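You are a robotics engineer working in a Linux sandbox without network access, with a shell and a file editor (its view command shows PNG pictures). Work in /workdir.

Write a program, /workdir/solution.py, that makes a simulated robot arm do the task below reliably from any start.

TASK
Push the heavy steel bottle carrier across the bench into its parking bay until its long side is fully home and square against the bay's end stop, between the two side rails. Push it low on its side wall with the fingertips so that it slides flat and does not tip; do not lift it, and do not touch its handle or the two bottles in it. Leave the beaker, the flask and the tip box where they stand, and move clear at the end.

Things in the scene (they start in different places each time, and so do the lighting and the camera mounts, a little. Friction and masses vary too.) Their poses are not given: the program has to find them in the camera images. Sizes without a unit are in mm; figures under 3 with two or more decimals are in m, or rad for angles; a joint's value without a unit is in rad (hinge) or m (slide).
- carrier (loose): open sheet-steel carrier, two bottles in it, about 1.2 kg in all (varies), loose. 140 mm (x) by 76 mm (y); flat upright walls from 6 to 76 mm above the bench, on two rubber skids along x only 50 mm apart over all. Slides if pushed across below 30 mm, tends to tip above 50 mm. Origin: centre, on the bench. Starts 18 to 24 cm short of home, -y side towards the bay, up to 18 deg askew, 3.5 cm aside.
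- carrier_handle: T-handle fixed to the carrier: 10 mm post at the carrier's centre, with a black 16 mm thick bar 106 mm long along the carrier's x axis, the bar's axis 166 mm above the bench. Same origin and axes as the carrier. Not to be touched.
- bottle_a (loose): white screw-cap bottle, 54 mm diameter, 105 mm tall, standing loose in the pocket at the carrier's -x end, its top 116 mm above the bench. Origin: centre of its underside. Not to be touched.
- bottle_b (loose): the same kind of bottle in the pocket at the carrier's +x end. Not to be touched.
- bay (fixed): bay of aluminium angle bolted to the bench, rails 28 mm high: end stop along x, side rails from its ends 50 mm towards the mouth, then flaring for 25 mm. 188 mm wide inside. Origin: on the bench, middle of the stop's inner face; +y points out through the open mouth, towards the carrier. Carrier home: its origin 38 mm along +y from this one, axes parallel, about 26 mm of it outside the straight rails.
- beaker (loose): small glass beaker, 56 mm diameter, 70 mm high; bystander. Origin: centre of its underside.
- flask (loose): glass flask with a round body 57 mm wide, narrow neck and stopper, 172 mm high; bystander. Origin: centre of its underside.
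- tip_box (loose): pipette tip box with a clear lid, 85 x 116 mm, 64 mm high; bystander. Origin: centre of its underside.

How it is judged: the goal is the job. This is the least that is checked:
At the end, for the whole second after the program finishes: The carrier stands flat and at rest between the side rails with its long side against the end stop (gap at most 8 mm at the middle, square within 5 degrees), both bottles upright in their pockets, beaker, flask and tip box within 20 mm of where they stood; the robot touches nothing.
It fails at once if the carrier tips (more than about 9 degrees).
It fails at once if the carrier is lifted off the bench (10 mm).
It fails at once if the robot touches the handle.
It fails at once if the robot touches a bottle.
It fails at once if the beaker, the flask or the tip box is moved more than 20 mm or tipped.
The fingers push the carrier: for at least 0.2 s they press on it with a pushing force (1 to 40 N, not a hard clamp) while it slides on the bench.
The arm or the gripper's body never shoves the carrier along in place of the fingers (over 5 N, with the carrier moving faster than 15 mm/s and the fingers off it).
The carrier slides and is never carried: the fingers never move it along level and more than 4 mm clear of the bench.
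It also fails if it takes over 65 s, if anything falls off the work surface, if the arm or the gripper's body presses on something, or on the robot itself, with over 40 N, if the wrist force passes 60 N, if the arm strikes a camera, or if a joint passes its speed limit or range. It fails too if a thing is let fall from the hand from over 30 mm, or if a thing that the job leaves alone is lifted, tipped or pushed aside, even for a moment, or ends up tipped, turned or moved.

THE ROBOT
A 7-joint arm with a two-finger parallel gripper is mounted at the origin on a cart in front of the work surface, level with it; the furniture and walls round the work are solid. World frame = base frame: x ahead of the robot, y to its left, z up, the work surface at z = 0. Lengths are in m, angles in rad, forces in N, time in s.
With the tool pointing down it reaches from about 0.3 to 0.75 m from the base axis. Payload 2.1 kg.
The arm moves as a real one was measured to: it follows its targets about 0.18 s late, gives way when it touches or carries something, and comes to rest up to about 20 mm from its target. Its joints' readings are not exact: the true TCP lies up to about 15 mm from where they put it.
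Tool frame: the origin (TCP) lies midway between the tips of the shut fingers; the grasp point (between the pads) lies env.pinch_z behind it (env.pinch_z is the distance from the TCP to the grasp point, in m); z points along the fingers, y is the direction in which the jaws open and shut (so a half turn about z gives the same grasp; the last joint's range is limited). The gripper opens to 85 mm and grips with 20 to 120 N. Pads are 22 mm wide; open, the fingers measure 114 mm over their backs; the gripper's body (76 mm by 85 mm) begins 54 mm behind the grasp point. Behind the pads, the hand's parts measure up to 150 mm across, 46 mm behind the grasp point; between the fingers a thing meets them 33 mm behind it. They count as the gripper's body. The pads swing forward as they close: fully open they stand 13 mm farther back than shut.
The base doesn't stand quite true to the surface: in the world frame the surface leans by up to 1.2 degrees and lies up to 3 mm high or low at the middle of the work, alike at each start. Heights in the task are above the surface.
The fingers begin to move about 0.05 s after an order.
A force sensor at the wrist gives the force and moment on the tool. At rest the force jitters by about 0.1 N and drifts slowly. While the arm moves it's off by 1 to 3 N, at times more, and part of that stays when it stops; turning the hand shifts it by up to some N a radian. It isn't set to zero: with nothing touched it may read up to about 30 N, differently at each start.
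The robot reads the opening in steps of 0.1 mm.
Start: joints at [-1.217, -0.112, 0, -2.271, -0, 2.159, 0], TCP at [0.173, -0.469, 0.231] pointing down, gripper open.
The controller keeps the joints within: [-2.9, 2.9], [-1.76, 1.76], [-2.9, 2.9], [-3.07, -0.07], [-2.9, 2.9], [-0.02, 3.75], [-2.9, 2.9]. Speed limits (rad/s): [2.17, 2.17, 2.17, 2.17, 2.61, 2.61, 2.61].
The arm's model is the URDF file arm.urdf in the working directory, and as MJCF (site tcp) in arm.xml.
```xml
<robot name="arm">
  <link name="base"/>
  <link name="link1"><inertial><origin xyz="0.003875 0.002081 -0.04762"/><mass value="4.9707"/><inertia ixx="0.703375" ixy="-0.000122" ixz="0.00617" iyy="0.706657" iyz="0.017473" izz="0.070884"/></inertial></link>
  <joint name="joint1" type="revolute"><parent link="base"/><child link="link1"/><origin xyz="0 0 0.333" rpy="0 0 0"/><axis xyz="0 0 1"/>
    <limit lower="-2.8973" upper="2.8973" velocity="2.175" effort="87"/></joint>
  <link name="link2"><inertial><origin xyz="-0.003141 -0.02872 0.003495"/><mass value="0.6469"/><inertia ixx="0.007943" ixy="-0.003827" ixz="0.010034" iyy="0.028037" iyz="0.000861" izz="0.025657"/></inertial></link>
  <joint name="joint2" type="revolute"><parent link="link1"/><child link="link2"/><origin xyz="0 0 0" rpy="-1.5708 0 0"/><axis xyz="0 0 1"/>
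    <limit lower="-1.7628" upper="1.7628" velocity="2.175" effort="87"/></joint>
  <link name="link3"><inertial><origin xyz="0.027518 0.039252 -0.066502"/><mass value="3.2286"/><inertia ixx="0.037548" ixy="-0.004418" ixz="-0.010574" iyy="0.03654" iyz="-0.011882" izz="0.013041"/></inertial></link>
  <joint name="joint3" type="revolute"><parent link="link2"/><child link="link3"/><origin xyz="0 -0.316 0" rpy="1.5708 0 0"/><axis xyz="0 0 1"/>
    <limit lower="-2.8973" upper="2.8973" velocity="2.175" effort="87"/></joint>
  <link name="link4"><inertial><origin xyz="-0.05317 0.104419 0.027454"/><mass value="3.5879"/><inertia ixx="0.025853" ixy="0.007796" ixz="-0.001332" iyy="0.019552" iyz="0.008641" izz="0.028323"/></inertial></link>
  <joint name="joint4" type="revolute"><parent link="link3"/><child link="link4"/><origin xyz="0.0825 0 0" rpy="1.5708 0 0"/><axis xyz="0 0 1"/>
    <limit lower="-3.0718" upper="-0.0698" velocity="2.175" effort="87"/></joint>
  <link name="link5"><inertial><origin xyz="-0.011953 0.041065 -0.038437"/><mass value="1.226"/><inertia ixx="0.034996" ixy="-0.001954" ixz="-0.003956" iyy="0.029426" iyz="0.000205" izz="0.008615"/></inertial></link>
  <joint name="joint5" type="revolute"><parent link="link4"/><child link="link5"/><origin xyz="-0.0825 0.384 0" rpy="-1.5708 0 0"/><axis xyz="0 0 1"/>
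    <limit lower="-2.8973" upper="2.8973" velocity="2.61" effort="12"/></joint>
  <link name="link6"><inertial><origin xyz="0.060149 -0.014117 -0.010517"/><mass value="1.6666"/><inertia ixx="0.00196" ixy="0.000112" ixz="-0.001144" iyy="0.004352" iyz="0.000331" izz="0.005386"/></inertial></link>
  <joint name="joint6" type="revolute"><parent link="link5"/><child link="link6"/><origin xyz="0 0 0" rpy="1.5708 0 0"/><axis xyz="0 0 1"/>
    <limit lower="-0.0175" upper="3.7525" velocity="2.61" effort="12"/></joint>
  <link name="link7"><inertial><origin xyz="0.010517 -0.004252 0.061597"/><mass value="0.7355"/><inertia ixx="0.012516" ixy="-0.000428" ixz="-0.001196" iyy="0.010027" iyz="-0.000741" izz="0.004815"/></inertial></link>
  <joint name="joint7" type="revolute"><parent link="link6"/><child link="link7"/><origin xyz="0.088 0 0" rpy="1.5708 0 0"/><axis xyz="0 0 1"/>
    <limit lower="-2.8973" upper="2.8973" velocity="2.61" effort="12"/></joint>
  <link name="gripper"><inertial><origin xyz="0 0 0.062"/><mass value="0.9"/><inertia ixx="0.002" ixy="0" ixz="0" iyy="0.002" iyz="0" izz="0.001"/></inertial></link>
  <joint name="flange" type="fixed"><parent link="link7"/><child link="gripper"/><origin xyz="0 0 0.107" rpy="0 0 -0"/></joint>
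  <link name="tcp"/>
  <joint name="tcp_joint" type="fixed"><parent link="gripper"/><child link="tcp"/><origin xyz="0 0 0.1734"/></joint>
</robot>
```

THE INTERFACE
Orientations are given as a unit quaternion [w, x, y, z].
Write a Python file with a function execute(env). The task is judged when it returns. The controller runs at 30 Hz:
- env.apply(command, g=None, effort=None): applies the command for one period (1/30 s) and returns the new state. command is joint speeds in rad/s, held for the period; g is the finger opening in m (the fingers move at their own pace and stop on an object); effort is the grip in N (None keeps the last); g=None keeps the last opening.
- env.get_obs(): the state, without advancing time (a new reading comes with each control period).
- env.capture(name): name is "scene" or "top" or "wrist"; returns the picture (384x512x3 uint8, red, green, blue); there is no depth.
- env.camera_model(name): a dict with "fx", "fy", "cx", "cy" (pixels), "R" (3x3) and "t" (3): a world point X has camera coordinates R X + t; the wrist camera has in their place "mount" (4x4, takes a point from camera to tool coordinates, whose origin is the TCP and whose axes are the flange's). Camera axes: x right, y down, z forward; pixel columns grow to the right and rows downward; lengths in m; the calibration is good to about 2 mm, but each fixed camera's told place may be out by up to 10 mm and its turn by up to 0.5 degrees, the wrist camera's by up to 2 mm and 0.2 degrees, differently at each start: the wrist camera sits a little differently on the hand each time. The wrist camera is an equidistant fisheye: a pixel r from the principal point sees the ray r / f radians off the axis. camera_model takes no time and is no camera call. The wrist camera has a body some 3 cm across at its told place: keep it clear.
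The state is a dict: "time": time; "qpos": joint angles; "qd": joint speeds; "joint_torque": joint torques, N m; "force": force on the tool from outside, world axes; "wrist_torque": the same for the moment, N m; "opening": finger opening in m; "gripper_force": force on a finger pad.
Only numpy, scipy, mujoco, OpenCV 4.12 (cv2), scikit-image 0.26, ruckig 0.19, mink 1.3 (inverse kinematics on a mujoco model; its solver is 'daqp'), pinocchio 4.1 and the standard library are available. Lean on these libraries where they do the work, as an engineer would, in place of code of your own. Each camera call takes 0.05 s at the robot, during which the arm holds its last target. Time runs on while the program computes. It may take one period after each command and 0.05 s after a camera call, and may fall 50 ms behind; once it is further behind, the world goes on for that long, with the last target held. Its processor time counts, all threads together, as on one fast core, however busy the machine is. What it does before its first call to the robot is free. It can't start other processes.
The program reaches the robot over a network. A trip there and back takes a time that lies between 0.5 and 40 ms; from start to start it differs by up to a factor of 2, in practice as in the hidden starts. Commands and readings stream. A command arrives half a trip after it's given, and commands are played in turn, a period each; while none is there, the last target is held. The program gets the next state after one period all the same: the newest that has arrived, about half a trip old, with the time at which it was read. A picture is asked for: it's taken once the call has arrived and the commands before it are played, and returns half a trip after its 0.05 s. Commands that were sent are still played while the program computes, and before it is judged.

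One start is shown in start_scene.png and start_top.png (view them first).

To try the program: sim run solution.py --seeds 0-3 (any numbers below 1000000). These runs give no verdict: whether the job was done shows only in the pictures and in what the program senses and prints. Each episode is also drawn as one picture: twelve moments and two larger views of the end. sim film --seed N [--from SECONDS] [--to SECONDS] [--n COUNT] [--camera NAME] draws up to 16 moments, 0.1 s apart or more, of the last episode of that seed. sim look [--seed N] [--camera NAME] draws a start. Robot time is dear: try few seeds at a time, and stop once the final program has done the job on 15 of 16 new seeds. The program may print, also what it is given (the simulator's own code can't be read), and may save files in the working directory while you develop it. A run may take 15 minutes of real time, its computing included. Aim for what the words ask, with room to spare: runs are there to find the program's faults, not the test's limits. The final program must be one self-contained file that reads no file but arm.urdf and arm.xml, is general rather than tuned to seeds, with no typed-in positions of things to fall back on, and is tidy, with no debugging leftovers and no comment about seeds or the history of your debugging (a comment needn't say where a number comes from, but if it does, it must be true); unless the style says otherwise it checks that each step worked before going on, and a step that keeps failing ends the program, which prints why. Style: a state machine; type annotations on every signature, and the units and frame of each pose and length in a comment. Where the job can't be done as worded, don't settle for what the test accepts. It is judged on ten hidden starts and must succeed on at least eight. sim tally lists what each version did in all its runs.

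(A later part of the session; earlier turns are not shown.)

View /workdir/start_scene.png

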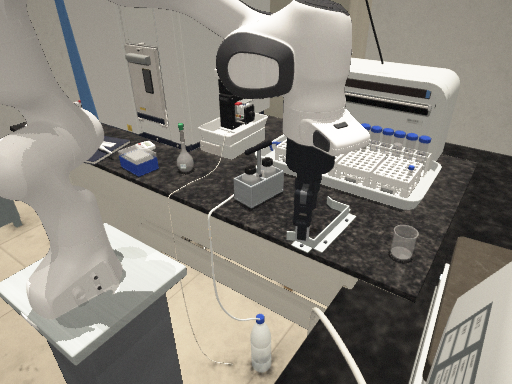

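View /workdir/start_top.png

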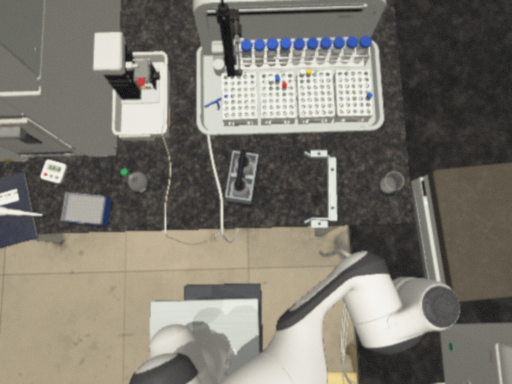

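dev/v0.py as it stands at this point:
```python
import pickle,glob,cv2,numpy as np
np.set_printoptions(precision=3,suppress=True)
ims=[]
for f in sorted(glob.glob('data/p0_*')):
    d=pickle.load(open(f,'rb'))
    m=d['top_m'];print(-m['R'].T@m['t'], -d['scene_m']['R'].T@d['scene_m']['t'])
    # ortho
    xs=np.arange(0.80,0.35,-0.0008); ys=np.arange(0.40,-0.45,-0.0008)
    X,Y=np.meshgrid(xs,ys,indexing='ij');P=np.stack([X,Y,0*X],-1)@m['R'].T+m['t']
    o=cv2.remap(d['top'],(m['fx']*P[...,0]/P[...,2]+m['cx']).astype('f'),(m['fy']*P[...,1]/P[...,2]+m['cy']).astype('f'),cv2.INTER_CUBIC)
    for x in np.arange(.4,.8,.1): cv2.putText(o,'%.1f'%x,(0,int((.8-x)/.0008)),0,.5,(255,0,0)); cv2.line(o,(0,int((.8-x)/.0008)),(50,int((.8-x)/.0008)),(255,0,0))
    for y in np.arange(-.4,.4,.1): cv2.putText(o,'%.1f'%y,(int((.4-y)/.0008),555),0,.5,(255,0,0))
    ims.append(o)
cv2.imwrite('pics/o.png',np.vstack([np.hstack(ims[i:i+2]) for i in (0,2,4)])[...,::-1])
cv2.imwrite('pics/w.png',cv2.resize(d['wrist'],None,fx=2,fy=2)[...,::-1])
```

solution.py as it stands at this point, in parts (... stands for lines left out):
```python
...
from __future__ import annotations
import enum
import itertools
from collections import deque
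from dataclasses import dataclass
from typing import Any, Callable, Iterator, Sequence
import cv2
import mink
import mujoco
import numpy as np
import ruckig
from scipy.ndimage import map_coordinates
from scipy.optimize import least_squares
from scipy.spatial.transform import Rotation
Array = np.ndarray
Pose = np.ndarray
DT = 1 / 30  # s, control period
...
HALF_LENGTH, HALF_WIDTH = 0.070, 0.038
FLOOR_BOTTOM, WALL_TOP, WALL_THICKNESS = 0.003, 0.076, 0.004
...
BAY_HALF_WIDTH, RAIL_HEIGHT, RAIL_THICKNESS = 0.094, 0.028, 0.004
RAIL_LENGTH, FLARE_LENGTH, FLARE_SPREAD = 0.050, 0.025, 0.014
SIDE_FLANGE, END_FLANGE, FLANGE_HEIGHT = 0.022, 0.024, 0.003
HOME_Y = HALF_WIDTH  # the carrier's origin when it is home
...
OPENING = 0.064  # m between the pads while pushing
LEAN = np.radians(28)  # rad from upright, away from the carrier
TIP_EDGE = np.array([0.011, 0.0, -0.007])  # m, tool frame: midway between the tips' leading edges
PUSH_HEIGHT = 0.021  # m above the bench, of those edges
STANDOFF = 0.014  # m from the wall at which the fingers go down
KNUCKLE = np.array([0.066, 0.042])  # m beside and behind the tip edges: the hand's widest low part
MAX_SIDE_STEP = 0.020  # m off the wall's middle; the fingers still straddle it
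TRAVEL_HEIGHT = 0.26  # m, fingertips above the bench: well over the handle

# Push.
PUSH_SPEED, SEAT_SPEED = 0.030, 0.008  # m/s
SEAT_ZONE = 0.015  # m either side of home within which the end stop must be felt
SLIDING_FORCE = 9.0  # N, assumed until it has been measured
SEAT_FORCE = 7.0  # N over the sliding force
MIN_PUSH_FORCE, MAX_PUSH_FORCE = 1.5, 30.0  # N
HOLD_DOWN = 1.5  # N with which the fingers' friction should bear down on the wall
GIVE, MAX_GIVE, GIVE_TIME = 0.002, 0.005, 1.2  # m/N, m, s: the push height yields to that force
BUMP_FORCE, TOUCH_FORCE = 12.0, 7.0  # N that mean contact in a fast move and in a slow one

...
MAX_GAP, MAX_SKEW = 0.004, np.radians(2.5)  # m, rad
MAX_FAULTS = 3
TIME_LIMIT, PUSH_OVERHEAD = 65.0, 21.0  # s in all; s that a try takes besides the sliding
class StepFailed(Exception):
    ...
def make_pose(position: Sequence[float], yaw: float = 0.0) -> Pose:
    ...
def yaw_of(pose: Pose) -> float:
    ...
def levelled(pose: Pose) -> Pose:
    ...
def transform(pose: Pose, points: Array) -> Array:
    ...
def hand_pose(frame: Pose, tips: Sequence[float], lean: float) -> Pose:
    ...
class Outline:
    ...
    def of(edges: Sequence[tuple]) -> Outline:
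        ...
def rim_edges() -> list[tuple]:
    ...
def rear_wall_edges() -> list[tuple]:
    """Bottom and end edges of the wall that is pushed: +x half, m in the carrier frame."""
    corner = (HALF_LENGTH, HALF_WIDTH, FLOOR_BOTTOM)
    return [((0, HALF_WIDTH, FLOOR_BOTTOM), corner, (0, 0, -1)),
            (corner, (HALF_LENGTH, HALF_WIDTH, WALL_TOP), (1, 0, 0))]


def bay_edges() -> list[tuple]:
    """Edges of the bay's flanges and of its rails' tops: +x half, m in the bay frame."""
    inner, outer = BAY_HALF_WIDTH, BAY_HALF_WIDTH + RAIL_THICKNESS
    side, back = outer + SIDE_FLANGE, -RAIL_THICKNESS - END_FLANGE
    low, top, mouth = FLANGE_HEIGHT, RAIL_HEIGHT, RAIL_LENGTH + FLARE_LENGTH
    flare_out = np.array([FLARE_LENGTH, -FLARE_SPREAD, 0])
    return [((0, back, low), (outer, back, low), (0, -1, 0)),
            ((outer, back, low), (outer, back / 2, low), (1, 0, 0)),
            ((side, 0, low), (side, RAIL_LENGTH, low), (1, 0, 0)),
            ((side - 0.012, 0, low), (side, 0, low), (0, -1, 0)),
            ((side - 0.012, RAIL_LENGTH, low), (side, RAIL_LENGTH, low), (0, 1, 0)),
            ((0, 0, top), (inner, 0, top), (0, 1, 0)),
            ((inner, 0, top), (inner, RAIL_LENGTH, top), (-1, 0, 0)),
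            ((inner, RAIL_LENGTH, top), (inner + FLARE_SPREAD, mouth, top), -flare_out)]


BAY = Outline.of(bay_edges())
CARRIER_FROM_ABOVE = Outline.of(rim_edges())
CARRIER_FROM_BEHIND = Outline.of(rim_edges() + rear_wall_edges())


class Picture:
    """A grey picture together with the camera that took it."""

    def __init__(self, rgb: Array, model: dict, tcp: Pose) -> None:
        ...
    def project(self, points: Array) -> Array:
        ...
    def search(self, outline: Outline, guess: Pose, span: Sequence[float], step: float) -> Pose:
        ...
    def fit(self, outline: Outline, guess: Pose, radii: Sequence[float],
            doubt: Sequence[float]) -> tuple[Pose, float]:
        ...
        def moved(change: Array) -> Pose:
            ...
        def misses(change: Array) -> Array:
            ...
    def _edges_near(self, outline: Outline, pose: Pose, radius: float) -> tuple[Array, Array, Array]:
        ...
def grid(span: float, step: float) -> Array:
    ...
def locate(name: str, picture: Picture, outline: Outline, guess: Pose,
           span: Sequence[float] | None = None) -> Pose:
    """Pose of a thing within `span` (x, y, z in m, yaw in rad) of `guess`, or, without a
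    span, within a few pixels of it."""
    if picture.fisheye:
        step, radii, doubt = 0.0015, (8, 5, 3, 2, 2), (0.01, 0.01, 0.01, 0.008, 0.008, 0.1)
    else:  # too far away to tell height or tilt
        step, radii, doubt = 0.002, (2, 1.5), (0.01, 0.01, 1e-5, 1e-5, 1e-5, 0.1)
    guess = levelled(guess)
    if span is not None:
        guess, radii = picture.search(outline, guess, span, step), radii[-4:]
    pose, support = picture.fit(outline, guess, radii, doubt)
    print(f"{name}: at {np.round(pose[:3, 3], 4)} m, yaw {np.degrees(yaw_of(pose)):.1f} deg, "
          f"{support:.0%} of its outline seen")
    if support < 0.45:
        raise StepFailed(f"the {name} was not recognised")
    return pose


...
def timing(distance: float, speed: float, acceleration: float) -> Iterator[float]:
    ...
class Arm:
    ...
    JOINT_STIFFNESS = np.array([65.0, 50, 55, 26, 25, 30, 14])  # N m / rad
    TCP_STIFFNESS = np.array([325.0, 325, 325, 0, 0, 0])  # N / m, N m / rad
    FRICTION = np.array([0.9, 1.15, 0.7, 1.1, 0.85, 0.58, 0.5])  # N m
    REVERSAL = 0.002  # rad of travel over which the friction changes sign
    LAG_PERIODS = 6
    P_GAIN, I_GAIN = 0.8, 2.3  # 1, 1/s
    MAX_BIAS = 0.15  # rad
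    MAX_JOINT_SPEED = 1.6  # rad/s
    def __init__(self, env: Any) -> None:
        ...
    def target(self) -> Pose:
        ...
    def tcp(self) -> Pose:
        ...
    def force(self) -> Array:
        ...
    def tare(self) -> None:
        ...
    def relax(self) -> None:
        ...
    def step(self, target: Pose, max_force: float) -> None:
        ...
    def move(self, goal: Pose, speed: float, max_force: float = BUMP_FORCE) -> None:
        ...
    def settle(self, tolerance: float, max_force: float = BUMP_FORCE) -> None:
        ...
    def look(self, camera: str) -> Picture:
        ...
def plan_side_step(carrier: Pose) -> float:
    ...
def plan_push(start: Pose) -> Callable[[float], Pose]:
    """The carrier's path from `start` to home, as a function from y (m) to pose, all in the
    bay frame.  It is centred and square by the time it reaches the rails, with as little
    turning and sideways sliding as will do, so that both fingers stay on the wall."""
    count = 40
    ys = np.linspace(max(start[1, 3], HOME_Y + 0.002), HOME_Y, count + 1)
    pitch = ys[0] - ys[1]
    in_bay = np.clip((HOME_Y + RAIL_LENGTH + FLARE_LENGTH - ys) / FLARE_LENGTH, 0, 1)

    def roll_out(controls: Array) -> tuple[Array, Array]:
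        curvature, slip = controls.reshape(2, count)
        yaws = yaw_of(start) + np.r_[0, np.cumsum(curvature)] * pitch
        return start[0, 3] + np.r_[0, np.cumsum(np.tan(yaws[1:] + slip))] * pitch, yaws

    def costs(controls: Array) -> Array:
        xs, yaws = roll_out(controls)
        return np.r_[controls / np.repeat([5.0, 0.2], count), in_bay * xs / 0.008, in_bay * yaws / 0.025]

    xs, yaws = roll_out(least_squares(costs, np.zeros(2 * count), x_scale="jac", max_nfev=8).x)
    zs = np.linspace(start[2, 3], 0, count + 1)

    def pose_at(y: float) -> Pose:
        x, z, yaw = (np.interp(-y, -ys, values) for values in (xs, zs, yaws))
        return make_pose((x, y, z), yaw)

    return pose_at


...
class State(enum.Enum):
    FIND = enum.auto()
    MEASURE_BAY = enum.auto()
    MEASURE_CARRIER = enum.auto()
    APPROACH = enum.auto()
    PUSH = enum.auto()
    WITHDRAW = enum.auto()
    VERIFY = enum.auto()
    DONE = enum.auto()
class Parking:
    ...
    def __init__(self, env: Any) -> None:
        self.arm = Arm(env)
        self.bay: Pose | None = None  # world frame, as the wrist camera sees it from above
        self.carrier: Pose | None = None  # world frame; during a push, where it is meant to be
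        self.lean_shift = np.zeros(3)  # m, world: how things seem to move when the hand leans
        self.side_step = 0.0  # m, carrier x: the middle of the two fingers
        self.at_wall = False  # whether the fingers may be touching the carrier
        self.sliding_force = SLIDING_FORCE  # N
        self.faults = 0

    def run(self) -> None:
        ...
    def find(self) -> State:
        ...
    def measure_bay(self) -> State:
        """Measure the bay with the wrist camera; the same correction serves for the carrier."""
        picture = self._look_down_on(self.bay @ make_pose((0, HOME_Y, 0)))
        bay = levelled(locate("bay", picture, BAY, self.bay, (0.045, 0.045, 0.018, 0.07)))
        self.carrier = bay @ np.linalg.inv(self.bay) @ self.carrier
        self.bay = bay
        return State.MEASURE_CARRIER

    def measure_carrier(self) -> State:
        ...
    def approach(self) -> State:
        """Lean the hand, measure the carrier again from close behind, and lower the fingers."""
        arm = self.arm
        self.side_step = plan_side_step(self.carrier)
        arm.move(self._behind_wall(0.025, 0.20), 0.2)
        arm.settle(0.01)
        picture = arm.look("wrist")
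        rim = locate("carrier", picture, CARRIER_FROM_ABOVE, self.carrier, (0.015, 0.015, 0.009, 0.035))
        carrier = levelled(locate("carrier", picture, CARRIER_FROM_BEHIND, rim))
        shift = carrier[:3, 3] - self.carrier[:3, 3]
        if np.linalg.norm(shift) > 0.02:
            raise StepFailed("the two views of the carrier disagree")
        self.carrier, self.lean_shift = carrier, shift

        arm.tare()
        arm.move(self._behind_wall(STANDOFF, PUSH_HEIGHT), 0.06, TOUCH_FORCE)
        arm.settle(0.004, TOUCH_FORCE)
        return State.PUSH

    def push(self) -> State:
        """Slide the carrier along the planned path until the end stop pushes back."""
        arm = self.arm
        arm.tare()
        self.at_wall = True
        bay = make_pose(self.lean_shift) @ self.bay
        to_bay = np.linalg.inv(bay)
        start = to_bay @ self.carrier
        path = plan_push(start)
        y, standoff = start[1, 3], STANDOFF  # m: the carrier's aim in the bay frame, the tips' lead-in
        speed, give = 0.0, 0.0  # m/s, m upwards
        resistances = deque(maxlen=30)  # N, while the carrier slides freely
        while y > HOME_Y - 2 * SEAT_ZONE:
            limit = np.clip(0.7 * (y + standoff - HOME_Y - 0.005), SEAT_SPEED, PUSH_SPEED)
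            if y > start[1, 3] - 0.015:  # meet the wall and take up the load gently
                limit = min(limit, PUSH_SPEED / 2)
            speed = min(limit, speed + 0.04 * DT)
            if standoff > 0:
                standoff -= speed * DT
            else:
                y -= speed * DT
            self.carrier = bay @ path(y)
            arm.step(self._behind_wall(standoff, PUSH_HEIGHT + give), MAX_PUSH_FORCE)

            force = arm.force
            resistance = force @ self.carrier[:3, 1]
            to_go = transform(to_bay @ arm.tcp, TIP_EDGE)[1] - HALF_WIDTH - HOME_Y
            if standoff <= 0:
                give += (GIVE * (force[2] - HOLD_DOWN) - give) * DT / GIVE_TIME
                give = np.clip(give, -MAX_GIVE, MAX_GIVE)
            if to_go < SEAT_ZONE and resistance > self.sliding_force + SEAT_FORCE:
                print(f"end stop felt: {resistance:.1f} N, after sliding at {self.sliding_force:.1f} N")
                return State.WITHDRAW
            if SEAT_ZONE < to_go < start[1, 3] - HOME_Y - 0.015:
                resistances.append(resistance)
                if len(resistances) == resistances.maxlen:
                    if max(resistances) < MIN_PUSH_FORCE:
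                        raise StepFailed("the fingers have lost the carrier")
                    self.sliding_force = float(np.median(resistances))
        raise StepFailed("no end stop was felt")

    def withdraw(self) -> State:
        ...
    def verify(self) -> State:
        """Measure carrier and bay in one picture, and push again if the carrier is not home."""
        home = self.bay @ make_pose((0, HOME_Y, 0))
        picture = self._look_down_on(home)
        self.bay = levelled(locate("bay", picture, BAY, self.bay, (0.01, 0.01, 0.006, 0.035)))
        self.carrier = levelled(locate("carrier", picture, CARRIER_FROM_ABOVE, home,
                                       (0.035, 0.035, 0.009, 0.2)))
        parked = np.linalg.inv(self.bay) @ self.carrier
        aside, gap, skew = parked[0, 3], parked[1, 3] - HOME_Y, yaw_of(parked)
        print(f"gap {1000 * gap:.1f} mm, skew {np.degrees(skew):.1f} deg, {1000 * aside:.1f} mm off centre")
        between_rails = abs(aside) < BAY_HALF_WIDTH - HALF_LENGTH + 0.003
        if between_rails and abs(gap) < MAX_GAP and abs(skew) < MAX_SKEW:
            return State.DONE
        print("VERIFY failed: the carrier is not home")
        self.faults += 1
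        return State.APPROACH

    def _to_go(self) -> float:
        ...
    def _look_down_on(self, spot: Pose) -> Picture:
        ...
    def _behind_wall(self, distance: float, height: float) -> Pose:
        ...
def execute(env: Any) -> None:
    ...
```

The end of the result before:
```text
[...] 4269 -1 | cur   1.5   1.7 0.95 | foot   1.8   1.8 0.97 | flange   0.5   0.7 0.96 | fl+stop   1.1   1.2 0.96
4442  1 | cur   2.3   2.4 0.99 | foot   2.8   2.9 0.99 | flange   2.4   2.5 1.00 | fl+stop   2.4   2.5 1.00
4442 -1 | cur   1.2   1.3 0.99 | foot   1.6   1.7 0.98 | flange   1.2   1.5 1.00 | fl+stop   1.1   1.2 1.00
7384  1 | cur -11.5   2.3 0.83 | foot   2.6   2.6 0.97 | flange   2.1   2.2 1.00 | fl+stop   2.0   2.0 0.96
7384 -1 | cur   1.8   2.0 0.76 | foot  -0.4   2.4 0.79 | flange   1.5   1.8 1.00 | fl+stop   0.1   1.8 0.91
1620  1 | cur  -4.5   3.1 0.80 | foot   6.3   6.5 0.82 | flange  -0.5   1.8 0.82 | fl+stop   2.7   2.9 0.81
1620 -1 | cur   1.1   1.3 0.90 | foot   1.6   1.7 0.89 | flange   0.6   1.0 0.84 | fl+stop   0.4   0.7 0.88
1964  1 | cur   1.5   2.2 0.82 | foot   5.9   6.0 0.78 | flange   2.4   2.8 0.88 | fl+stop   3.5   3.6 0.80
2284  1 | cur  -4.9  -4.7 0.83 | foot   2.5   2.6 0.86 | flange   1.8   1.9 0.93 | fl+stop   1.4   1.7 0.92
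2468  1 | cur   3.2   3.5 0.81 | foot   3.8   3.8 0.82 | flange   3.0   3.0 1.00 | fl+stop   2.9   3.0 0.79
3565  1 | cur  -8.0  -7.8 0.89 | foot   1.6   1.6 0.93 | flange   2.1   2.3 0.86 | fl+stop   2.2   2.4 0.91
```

```bash
cd /workdir; python - <<'E'
s=open('solution.py').read()
def rep(a,b):
    global s
    assert s.count(a)==1,a
    s=s.replace(a,b)
a=s.index("def bay_edges");b=s.index("CARRIER_FROM_ABOVE = ")
s=s[:a]+'''def flange_edges() -> list[tuple]:
    """Outer edges of the bay's flanges: +x half, m in the bay frame."""
    end = BAY_HALF_WIDTH + RAIL_THICKNESS
    side, back, z = end + SIDE_FLANGE, -RAIL_THICKNESS - END_FLANGE, FLANGE_HEIGHT
    return [((0, back, z), (end, back, z), (0, -1, 0)),
            ((end, back, z), (end, back / 2, z), (1, 0, 0)),
            ((side, 0, z), (side, RAIL_LENGTH, z), (1, 0, 0)),
            ((side - 0.012, 0, z), (side, 0, z), (0, -1, 0)),
            ((side - 0.012, RAIL_LENGTH, z), (side, RAIL_LENGTH, z), (0, 1, 0))]


def rail_edges() -> list[tuple]:
    """Inner edges of the tops of the bay's rails: +x half, m in the bay frame."""
    x, y, z = BAY_HALF_WIDTH, RAIL_LENGTH, RAIL_HEIGHT
    return [((0, 0, z), (x, 0, z), (0, 1, 0)),
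            ((x, 0, z), (x, y, z), (-1, 0, 0)),
            ((x, y, z), (x + FLARE_SPREAD, y + FLARE_LENGTH, z), (-FLARE_LENGTH, FLARE_SPREAD, 0))]


BAY = Outline.of(flange_edges() + rail_edges())
# In shadow a rail's foot can pass for its top, so close measurements use the flanges alone.
BAY_FLANGES = Outline.of(flange_edges())
'''+s[b:]
rep('''           span: Sequence[float] | None = None) -> Pose:
    """Pose of a thing within `span` (x, y, z in m, yaw in rad) of `guess`, or, without a
    span, within a few pixels of it."""''','''           span: Sequence[float] | None = None, fit_to: Outline | None = None) -> Pose:
    """Pose of a thing within `span` (x, y, z in m, yaw in rad) of `guess`, or, without a
    span, within a few pixels of it.  `fit_to` replaces `outline` in the final fit."""''')
rep("picture.fit(outline, guess, radii, doubt)","picture.fit(fit_to or outline, guess, radii, doubt)")
rep("self.bay, (0.045, 0.045, 0.018, 0.07)))","self.bay, (0.045, 0.045, 0.018, 0.07), BAY_FLANGES))")
rep("self.bay, (0.01, 0.01, 0.006, 0.035)))","self.bay, (0.01, 0.01, 0.006, 0.035), BAY_FLANGES))")
rep("    zs = np.linspace(start[2, 3], 0, count + 1)\n","    slope = np.clip(start[2, 3] / (ys[0] - HOME_Y), -MAX_BENCH_SLOPE, MAX_BENCH_SLOPE)\n    zs = start[2, 3] + slope * (ys - ys[0])\n")
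rep("SLIDING_FORCE = 9.0","MAX_BENCH_SLOPE = np.tan(np.radians(1.2))  # m/m\nSLIDING_FORCE = 9.0")
rep("        self.lean_shift = np.zeros(3)  # m, world: how things seem to move when the hand leans\n","        self.goal: Pose | None = None  # world frame: the bay as the leaning hand will meet it\n")
rep("        self.carrier, self.lean_shift = carrier, shift\n","""        # The joint readings' error changes with the posture, alike for carrier and bay.
        turn = yaw_of(carrier) - yaw_of(self.carrier)
        self.goal = make_pose(self.bay[:3, 3] + shift, yaw_of(self.bay) + turn)
        self.carrier = carrier
""")
rep("        bay = make_pose(self.lean_shift) @ self.bay\n        to_bay = np.linalg.inv(bay)\n","        to_bay = np.linalg.inv(self.goal)\n")
rep("self.carrier = bay @ path(y)","self.carrier = self.goal @ path(y)")
open('solution.py','w').write(s)
E
sim run solution.py --seeds 1015,25 | grep -Ev '^\s+(\[|carrier:|printed)' | cut -c1-150
```

```text
seed 1015: ran (28.88 s, 0.96 s of it while the program computed)
  peaks (forces smoothed over 0.04 s; joint_speed as a share of its limit): {'wrist_N': 18.17, 'joint_speed': 0.48}
    bay: at [ 0.4664 -0.4027 -0.    ] m, yaw -6.9 deg, 94% of its outline seen
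    bay: at [ 0.4832 -0.4292  0.002 ] m, yaw -8.6 deg, 93% of its outline seen
    end stop felt: 15.5 N, after sliding at 8.5 N
    bay: at [ 0.4836 -0.4287  0.0006] m, yaw -8.7 deg, 93% of its outline seen
    gap 0.7 mm, skew -0.3 deg, -5.3 mm off centre
    The carrier is home.
seed 25: ran (28.53 s, 0.94 s of it while the program computed)
  peaks (forces smoothed over 0.04 s; joint_speed as a share of its limit): {'wrist_N': 16.09, 'joint_speed': 0.59}
    bay: at [ 0.4594 -0.4685 -0.    ] m, yaw -1.6 deg, 88% of its outline seen
    bay: at [ 0.4686 -0.4836  0.0023] m, yaw -3.8 deg, 86% of its outline seen
    end stop felt: 14.1 N, after sliding at 6.9 N
    bay: at [ 0.4688 -0.4833  0.0005] m, yaw -3.8 deg, 86% of its outline seen
    gap 0.6 mm, skew 0.1 deg, -4.5 mm off centre
    The carrier is home.
seed 25 drawn, picture: /workdir/pics/film_72_25.png
seed 1015 drawn, picture: /workdir/pics/film_72_1015.png
2 run
```

```bash
cd /workdir; sim run solution.py --seeds 2000-2015 > data/f3.txt; grep -E 'ran|peaks|end stop|gap|failed|Giving|home|Error' data/f3.txt | sed 's/peaks (.*limit)://; s/, [0-9.]* s of it.*//' | tr -s ' ' | tr '\n' ' ' | sed 's/seed /\n/g'; echo; grep -ho '[0-9]*% of' data/f3.txt | sort -n | head -2; python - <<'E'
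import cv2,glob,numpy as np
ims=[]
for s in range(2000,2016):
    im=cv2.imread(sorted(glob.glob(f'pics/film_*_{s}.png'))[-1])
    a=cv2.resize(im[770:900,220:400],(360,260),interpolation=cv2.INTER_CUBIC)
    b=cv2.resize(im[285:395,650:870],(347,260));b=cv2.resize(im[275:425,980:1180],(347,260));c=cv2.resize(im[450:675,900:1200],(347,260));cv2.putText(a,str(s),(5,20),0,.7,(0,255,255),2)
    ims.append(np.hstack([b,c,a]))
cv2.imwrite('pics/o.png',np.vstack([np.hstack(ims[i:i+2]) for i in range(0,16,2)]))
import ast
for n in ast.walk(ast.parse(open('solution.py').read())):
    if isinstance(n,ast.FunctionDef) and (n.returns is None or any(a.annotation is None and a.arg!='self' for a in n.args.args)): print('unannotated',n.name)
E
sim tally | tail -4; grep -n -i -E 'seed|debug|pickle' solution.py
```

View /workdir/pics/o.png

```text

2000: ran (28.93 s  {'wrist_N': 17.17, 'joint_speed': 0.51}  end stop felt: 14.7 N, after sliding at 7.2 N  gap 0.1 mm, skew 1.0 deg, -15.0 mm off centre  The carrier is home. 
2001: ran (28.84 s  {'wrist_N': 16.17, 'joint_speed': 0.67}  end stop felt: 13.9 N, after sliding at 6.8 N  gap 0.4 mm, skew 0.1 deg, -2.7 mm off centre  The carrier is home. 
2002: ran (28.84 s  {'wrist_N': 19.39, 'joint_speed': 0.48}  end stop felt: 16.2 N, after sliding at 8.7 N  gap 0.4 mm, skew 0.1 deg, -1.9 mm off centre  The carrier is home. 
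2003: ran (28.28 s  {'wrist_N': 16.25, 'joint_speed': 0.57}  end stop felt: 14.4 N, after sliding at 7.2 N  gap 0.7 mm, skew -0.2 deg, -2.9 mm off centre  The carrier is home. 
2004: ran (28.57 s  {'wrist_N': 17.63, 'joint_speed': 0.61}  end stop felt: 15.2 N, after sliding at 7.8 N  gap 0.7 mm, skew 0.1 deg, -2.3 mm off centre  The carrier is home. 
2005: ran (29.77 s  {'wrist_N': 17.75, 'joint_speed': 0.63}  end stop felt: 15.5 N, after sliding at 8.4 N  gap 0.6 mm, skew 0.1 deg, -4.7 mm off centre  The carrier is home. 
2006: ran (30.69 s  {'wrist_N': 17.57, 'joint_speed': 0.51}  end stop felt: 15.8 N, after sliding at 8.5 N  gap 0.6 mm, skew -0.2 deg, -3.5 mm off centre  The carrier is home. 
2007: ran (29.41 s  {'wrist_N': 16.91, 'joint_speed': 0.61}  end stop felt: 15.2 N, after sliding at 8.1 N  gap 0.6 mm, skew 0.1 deg, -4.5 mm off centre  The carrier is home. 
2008: ran (30.12 s  {'wrist_N': 15.57, 'joint_speed': 0.46}  end stop felt: 12.6 N, after sliding at 5.6 N  gap 0.9 mm, skew -0.2 deg, -3.5 mm off centre  The carrier is home. 
2009: ran (28.34 s  {'wrist_N': 16.47, 'joint_speed': 0.51}  end stop felt: 16.2 N, after sliding at 8.9 N  gap 1.0 mm, skew 0.2 deg, -3.0 mm off centre  The carrier is home. 
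2010: ran (29.31 s  {'wrist_N': 18.07, 'joint_speed': 0.49}  end stop felt: 16.5 N, after sliding at 9.5 N  gap 0.4 mm, skew -0.1 deg, -1.0 mm off centre  The carrier is home. 
2011: ran (29.43 s  {'wrist_N': 17.13, 'joint_speed': 0.52}  end stop felt: 14.4 N, after sliding at 7.2 N  gap 1.1 mm, skew -0.3 deg, -1.0 mm off centre  The carrier is home. 
2012: ran (29.97 s  {'wrist_N': 16.69, 'joint_speed': 0.56}  end stop felt: 15.8 N, after sliding at 8.8 N  gap 2.0 mm, skew -0.8 deg, -2.7 mm off centre  The carrier is home. 
2013: ran (29.7 s  {'wrist_N': 19.03, 'joint_speed': 0.66}  end stop felt: 17.5 N, after sliding at 10.3 N  gap 0.7 mm, skew 0.1 deg, -0.8 mm off centre  The carrier is home. 
2014: ran (30.7 s  {'wrist_N': 16.9, 'joint_speed': 0.51}  end stop felt: 15.1 N, after sliding at 7.8 N  gap 0.8 mm, skew -0.2 deg, -1.7 mm off centre  The carrier is home. 
2015: ran (28.52 s  {'wrist_N': 17.46, 'joint_speed': 0.67}  end stop felt: 15.8 N, after sliding at 8.2 N  gap 0.6 mm, skew -0.1 deg, -3.5 mm off centre  The carrier is home. 
66% of
71% of
version 9, solution.py: 16 runs, on seeds 1000-1015; peak wrist force 30 N, highest fall 0 mm, largest shift of a thing to be left alone 0 mm
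version 10, dev/logged.py: 1 runs, on seeds 1012; peak wrist force 18 N, highest fall 0 mm, largest shift of a thing to be left alone 0 mm
version 11, dev/short.py: 4 runs, on seeds 25,1005,1008,1015; peak wrist force 1 N, highest fall 0 mm, largest shift of a thing to be left alone 0 mm
version 12, solution.py as it stands: 18 runs, on seeds 25,1015,2000-2015; peak wrist force 19 N, highest fall 0 mm, largest shift of a thing to be left alone 0 mm
```

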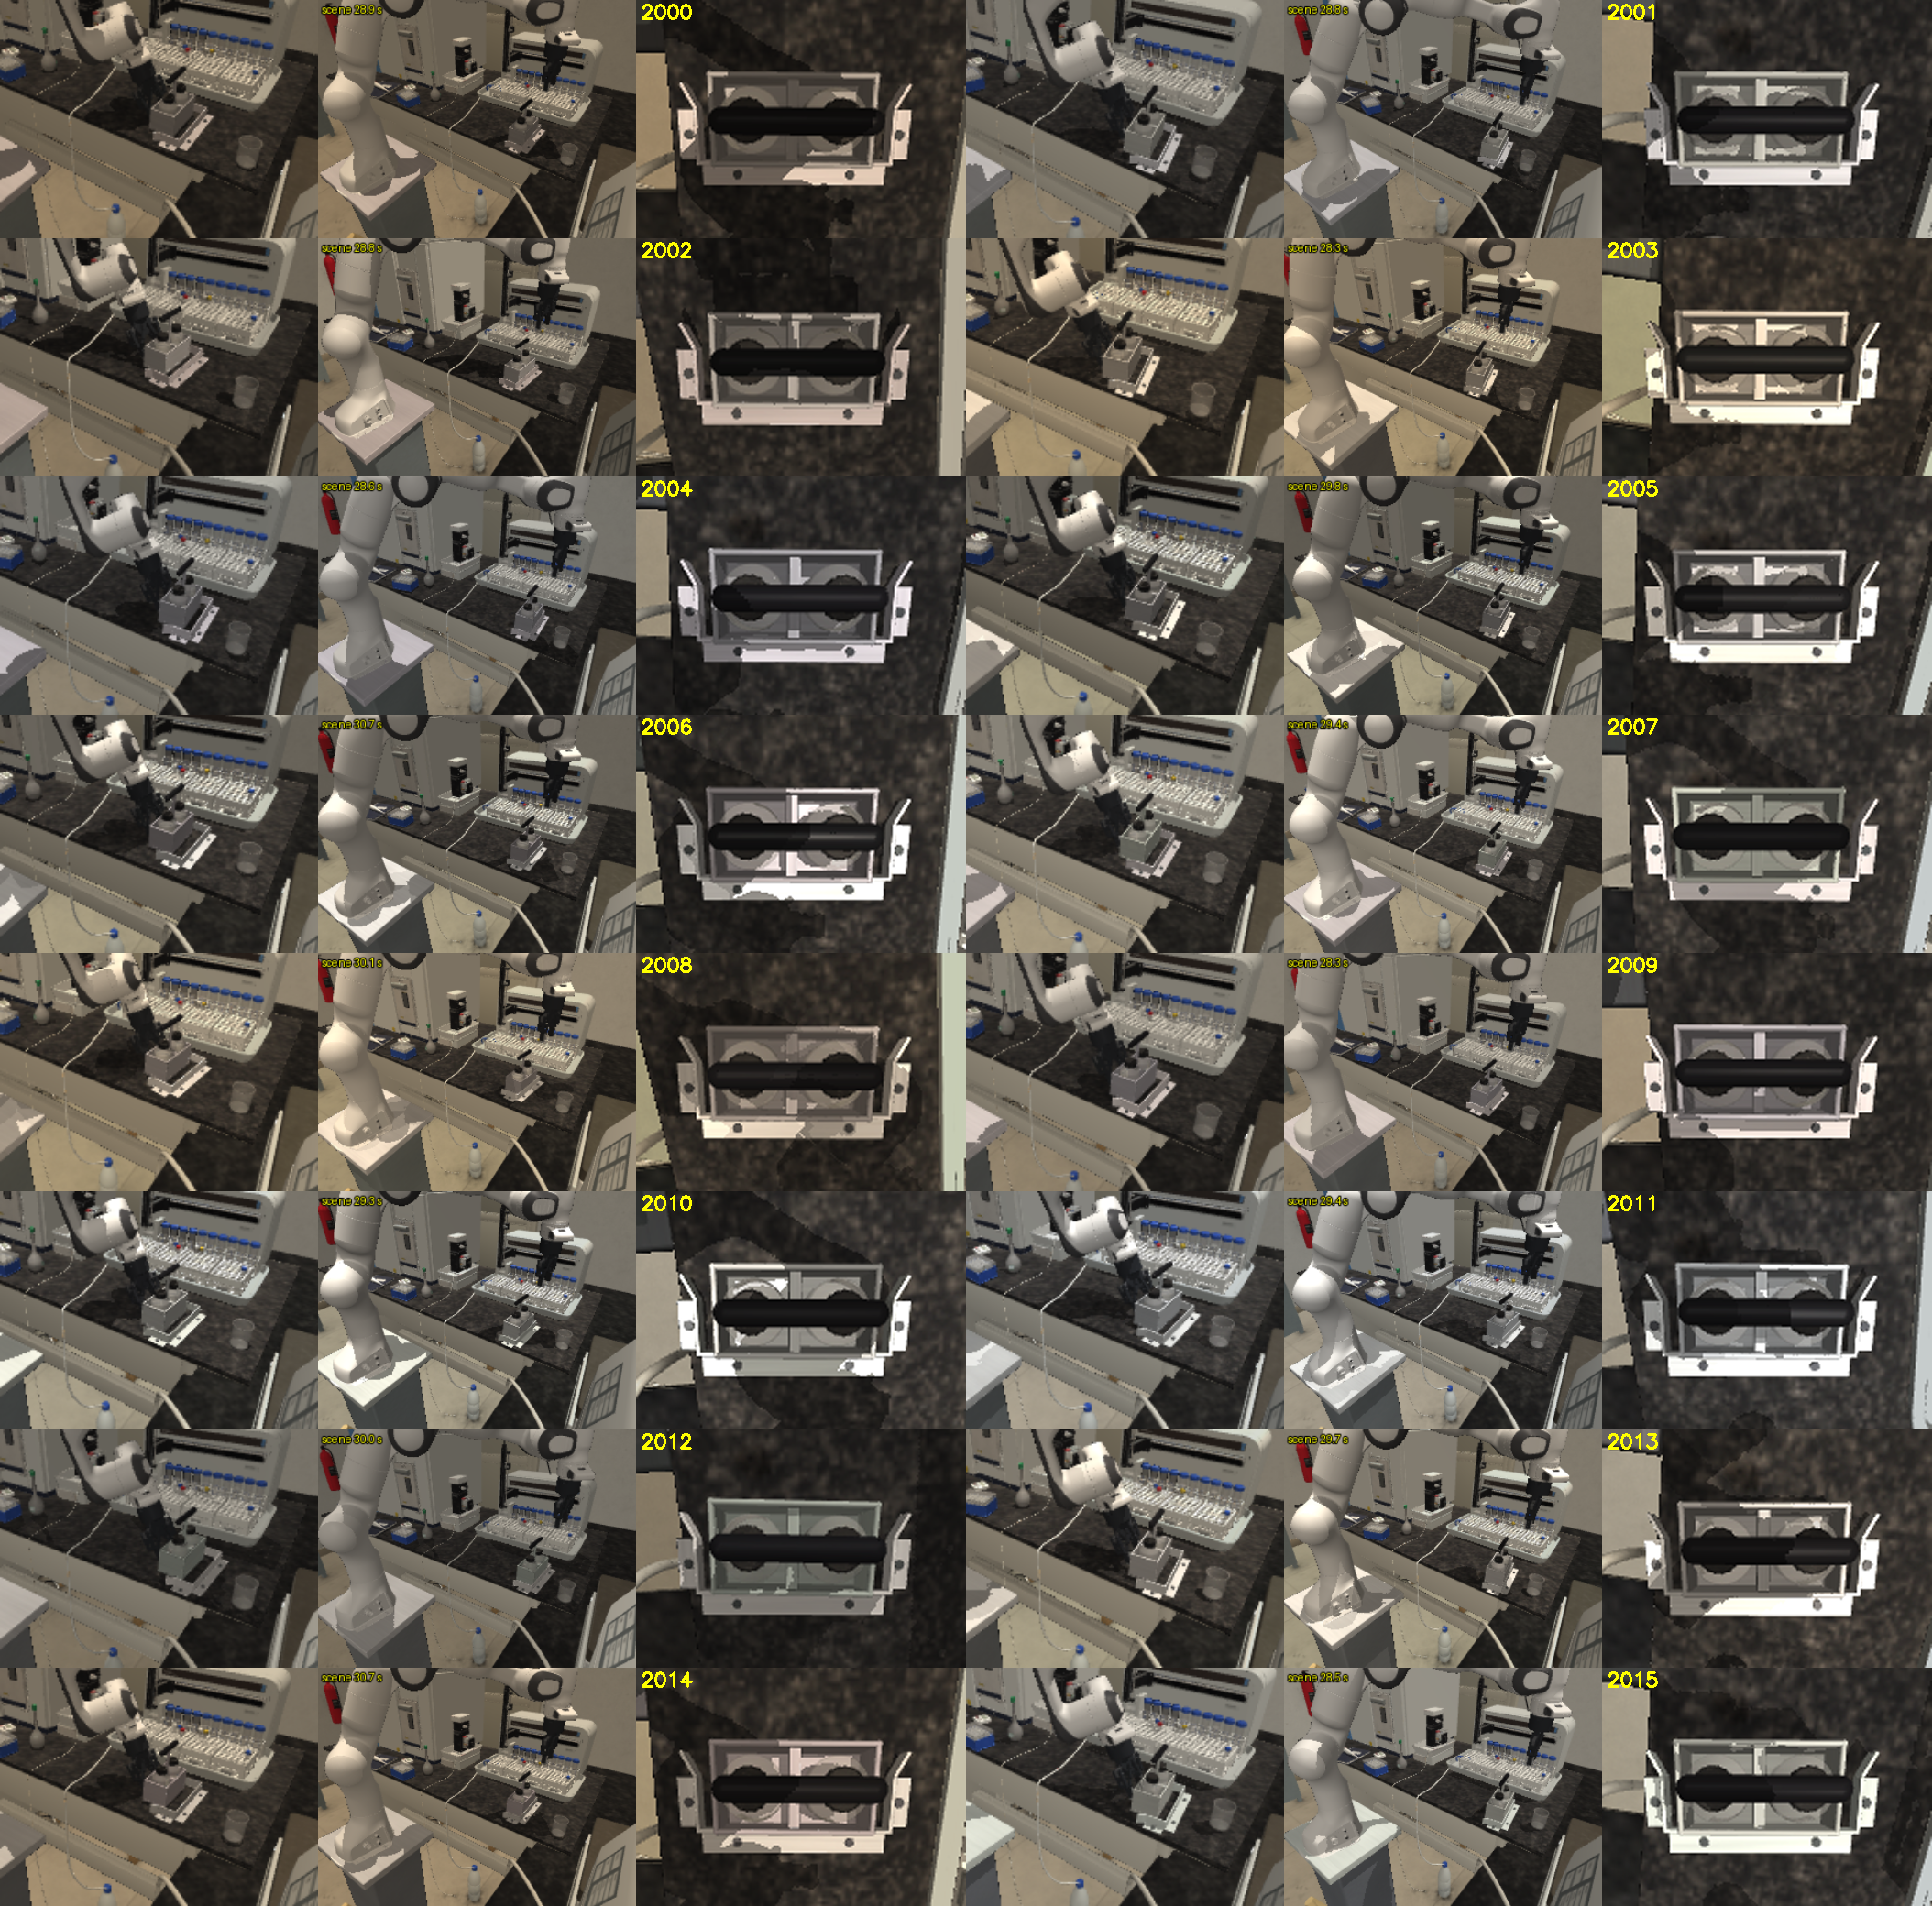

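```bash
cd /workdir; grep -A24 'seed 2000: ran' data/f3.txt | cut -c1-130; rm -rf __pycache__
```

```text
seed 2000: ran (28.93 s, 1.01 s of it while the program computed)
  peaks (forces smoothed over 0.04 s; joint_speed as a share of its limit): {'wrist_N': 17.17, 'joint_speed': 0.51}
  printed:
    [ 0.0 s] FIND
    bay: at [ 0.4918 -0.4048  0.    ] m, yaw -0.1 deg, 100% of its outline seen
    carrier: at [ 0.5031 -0.1698  0.    ] m, yaw -2.5 deg, 72% of its outline seen
    [ 0.1 s] MEASURE_BAY
    bay: at [ 0.4929 -0.4235  0.002 ] m, yaw -1.4 deg, 99% of its outline seen
    [ 2.6 s] MEASURE_CARRIER
    carrier: at [ 0.5074 -0.1853  0.0046] m, yaw -4.6 deg, 93% of its outline seen
    [ 4.6 s] APPROACH
    carrier: at [ 0.5083 -0.1783  0.0061] m, yaw -4.2 deg, 80% of its outline seen
    carrier: at [ 0.5084 -0.1791  0.006 ] m, yaw -4.1 deg, 84% of its outline seen
    [10.7 s] PUSH
    end stop felt: 14.7 N, after sliding at 7.2 N
    [22.1 s] WITHDRAW
    [25.7 s] VERIFY
    bay: at [ 0.4929 -0.4234  0.0022] m, yaw -1.6 deg, 97% of its outline seen
    carrier: at [ 0.4789 -0.3848  0.0102] m, yaw -0.6 deg, 72% of its outline seen
    gap 0.1 mm, skew 1.0 deg, -15.0 mm off centre
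    The carrier is home.
seed 2001: ran (28.84 s, 0.98 s of it while the program computed)
  peaks (forces smoothed over 0.04 s; joint_speed as a share of its limit): {'wrist_N': 16.17, 'joint_speed': 0.67}
  printed:
    [ 0.0 s] FIND
```

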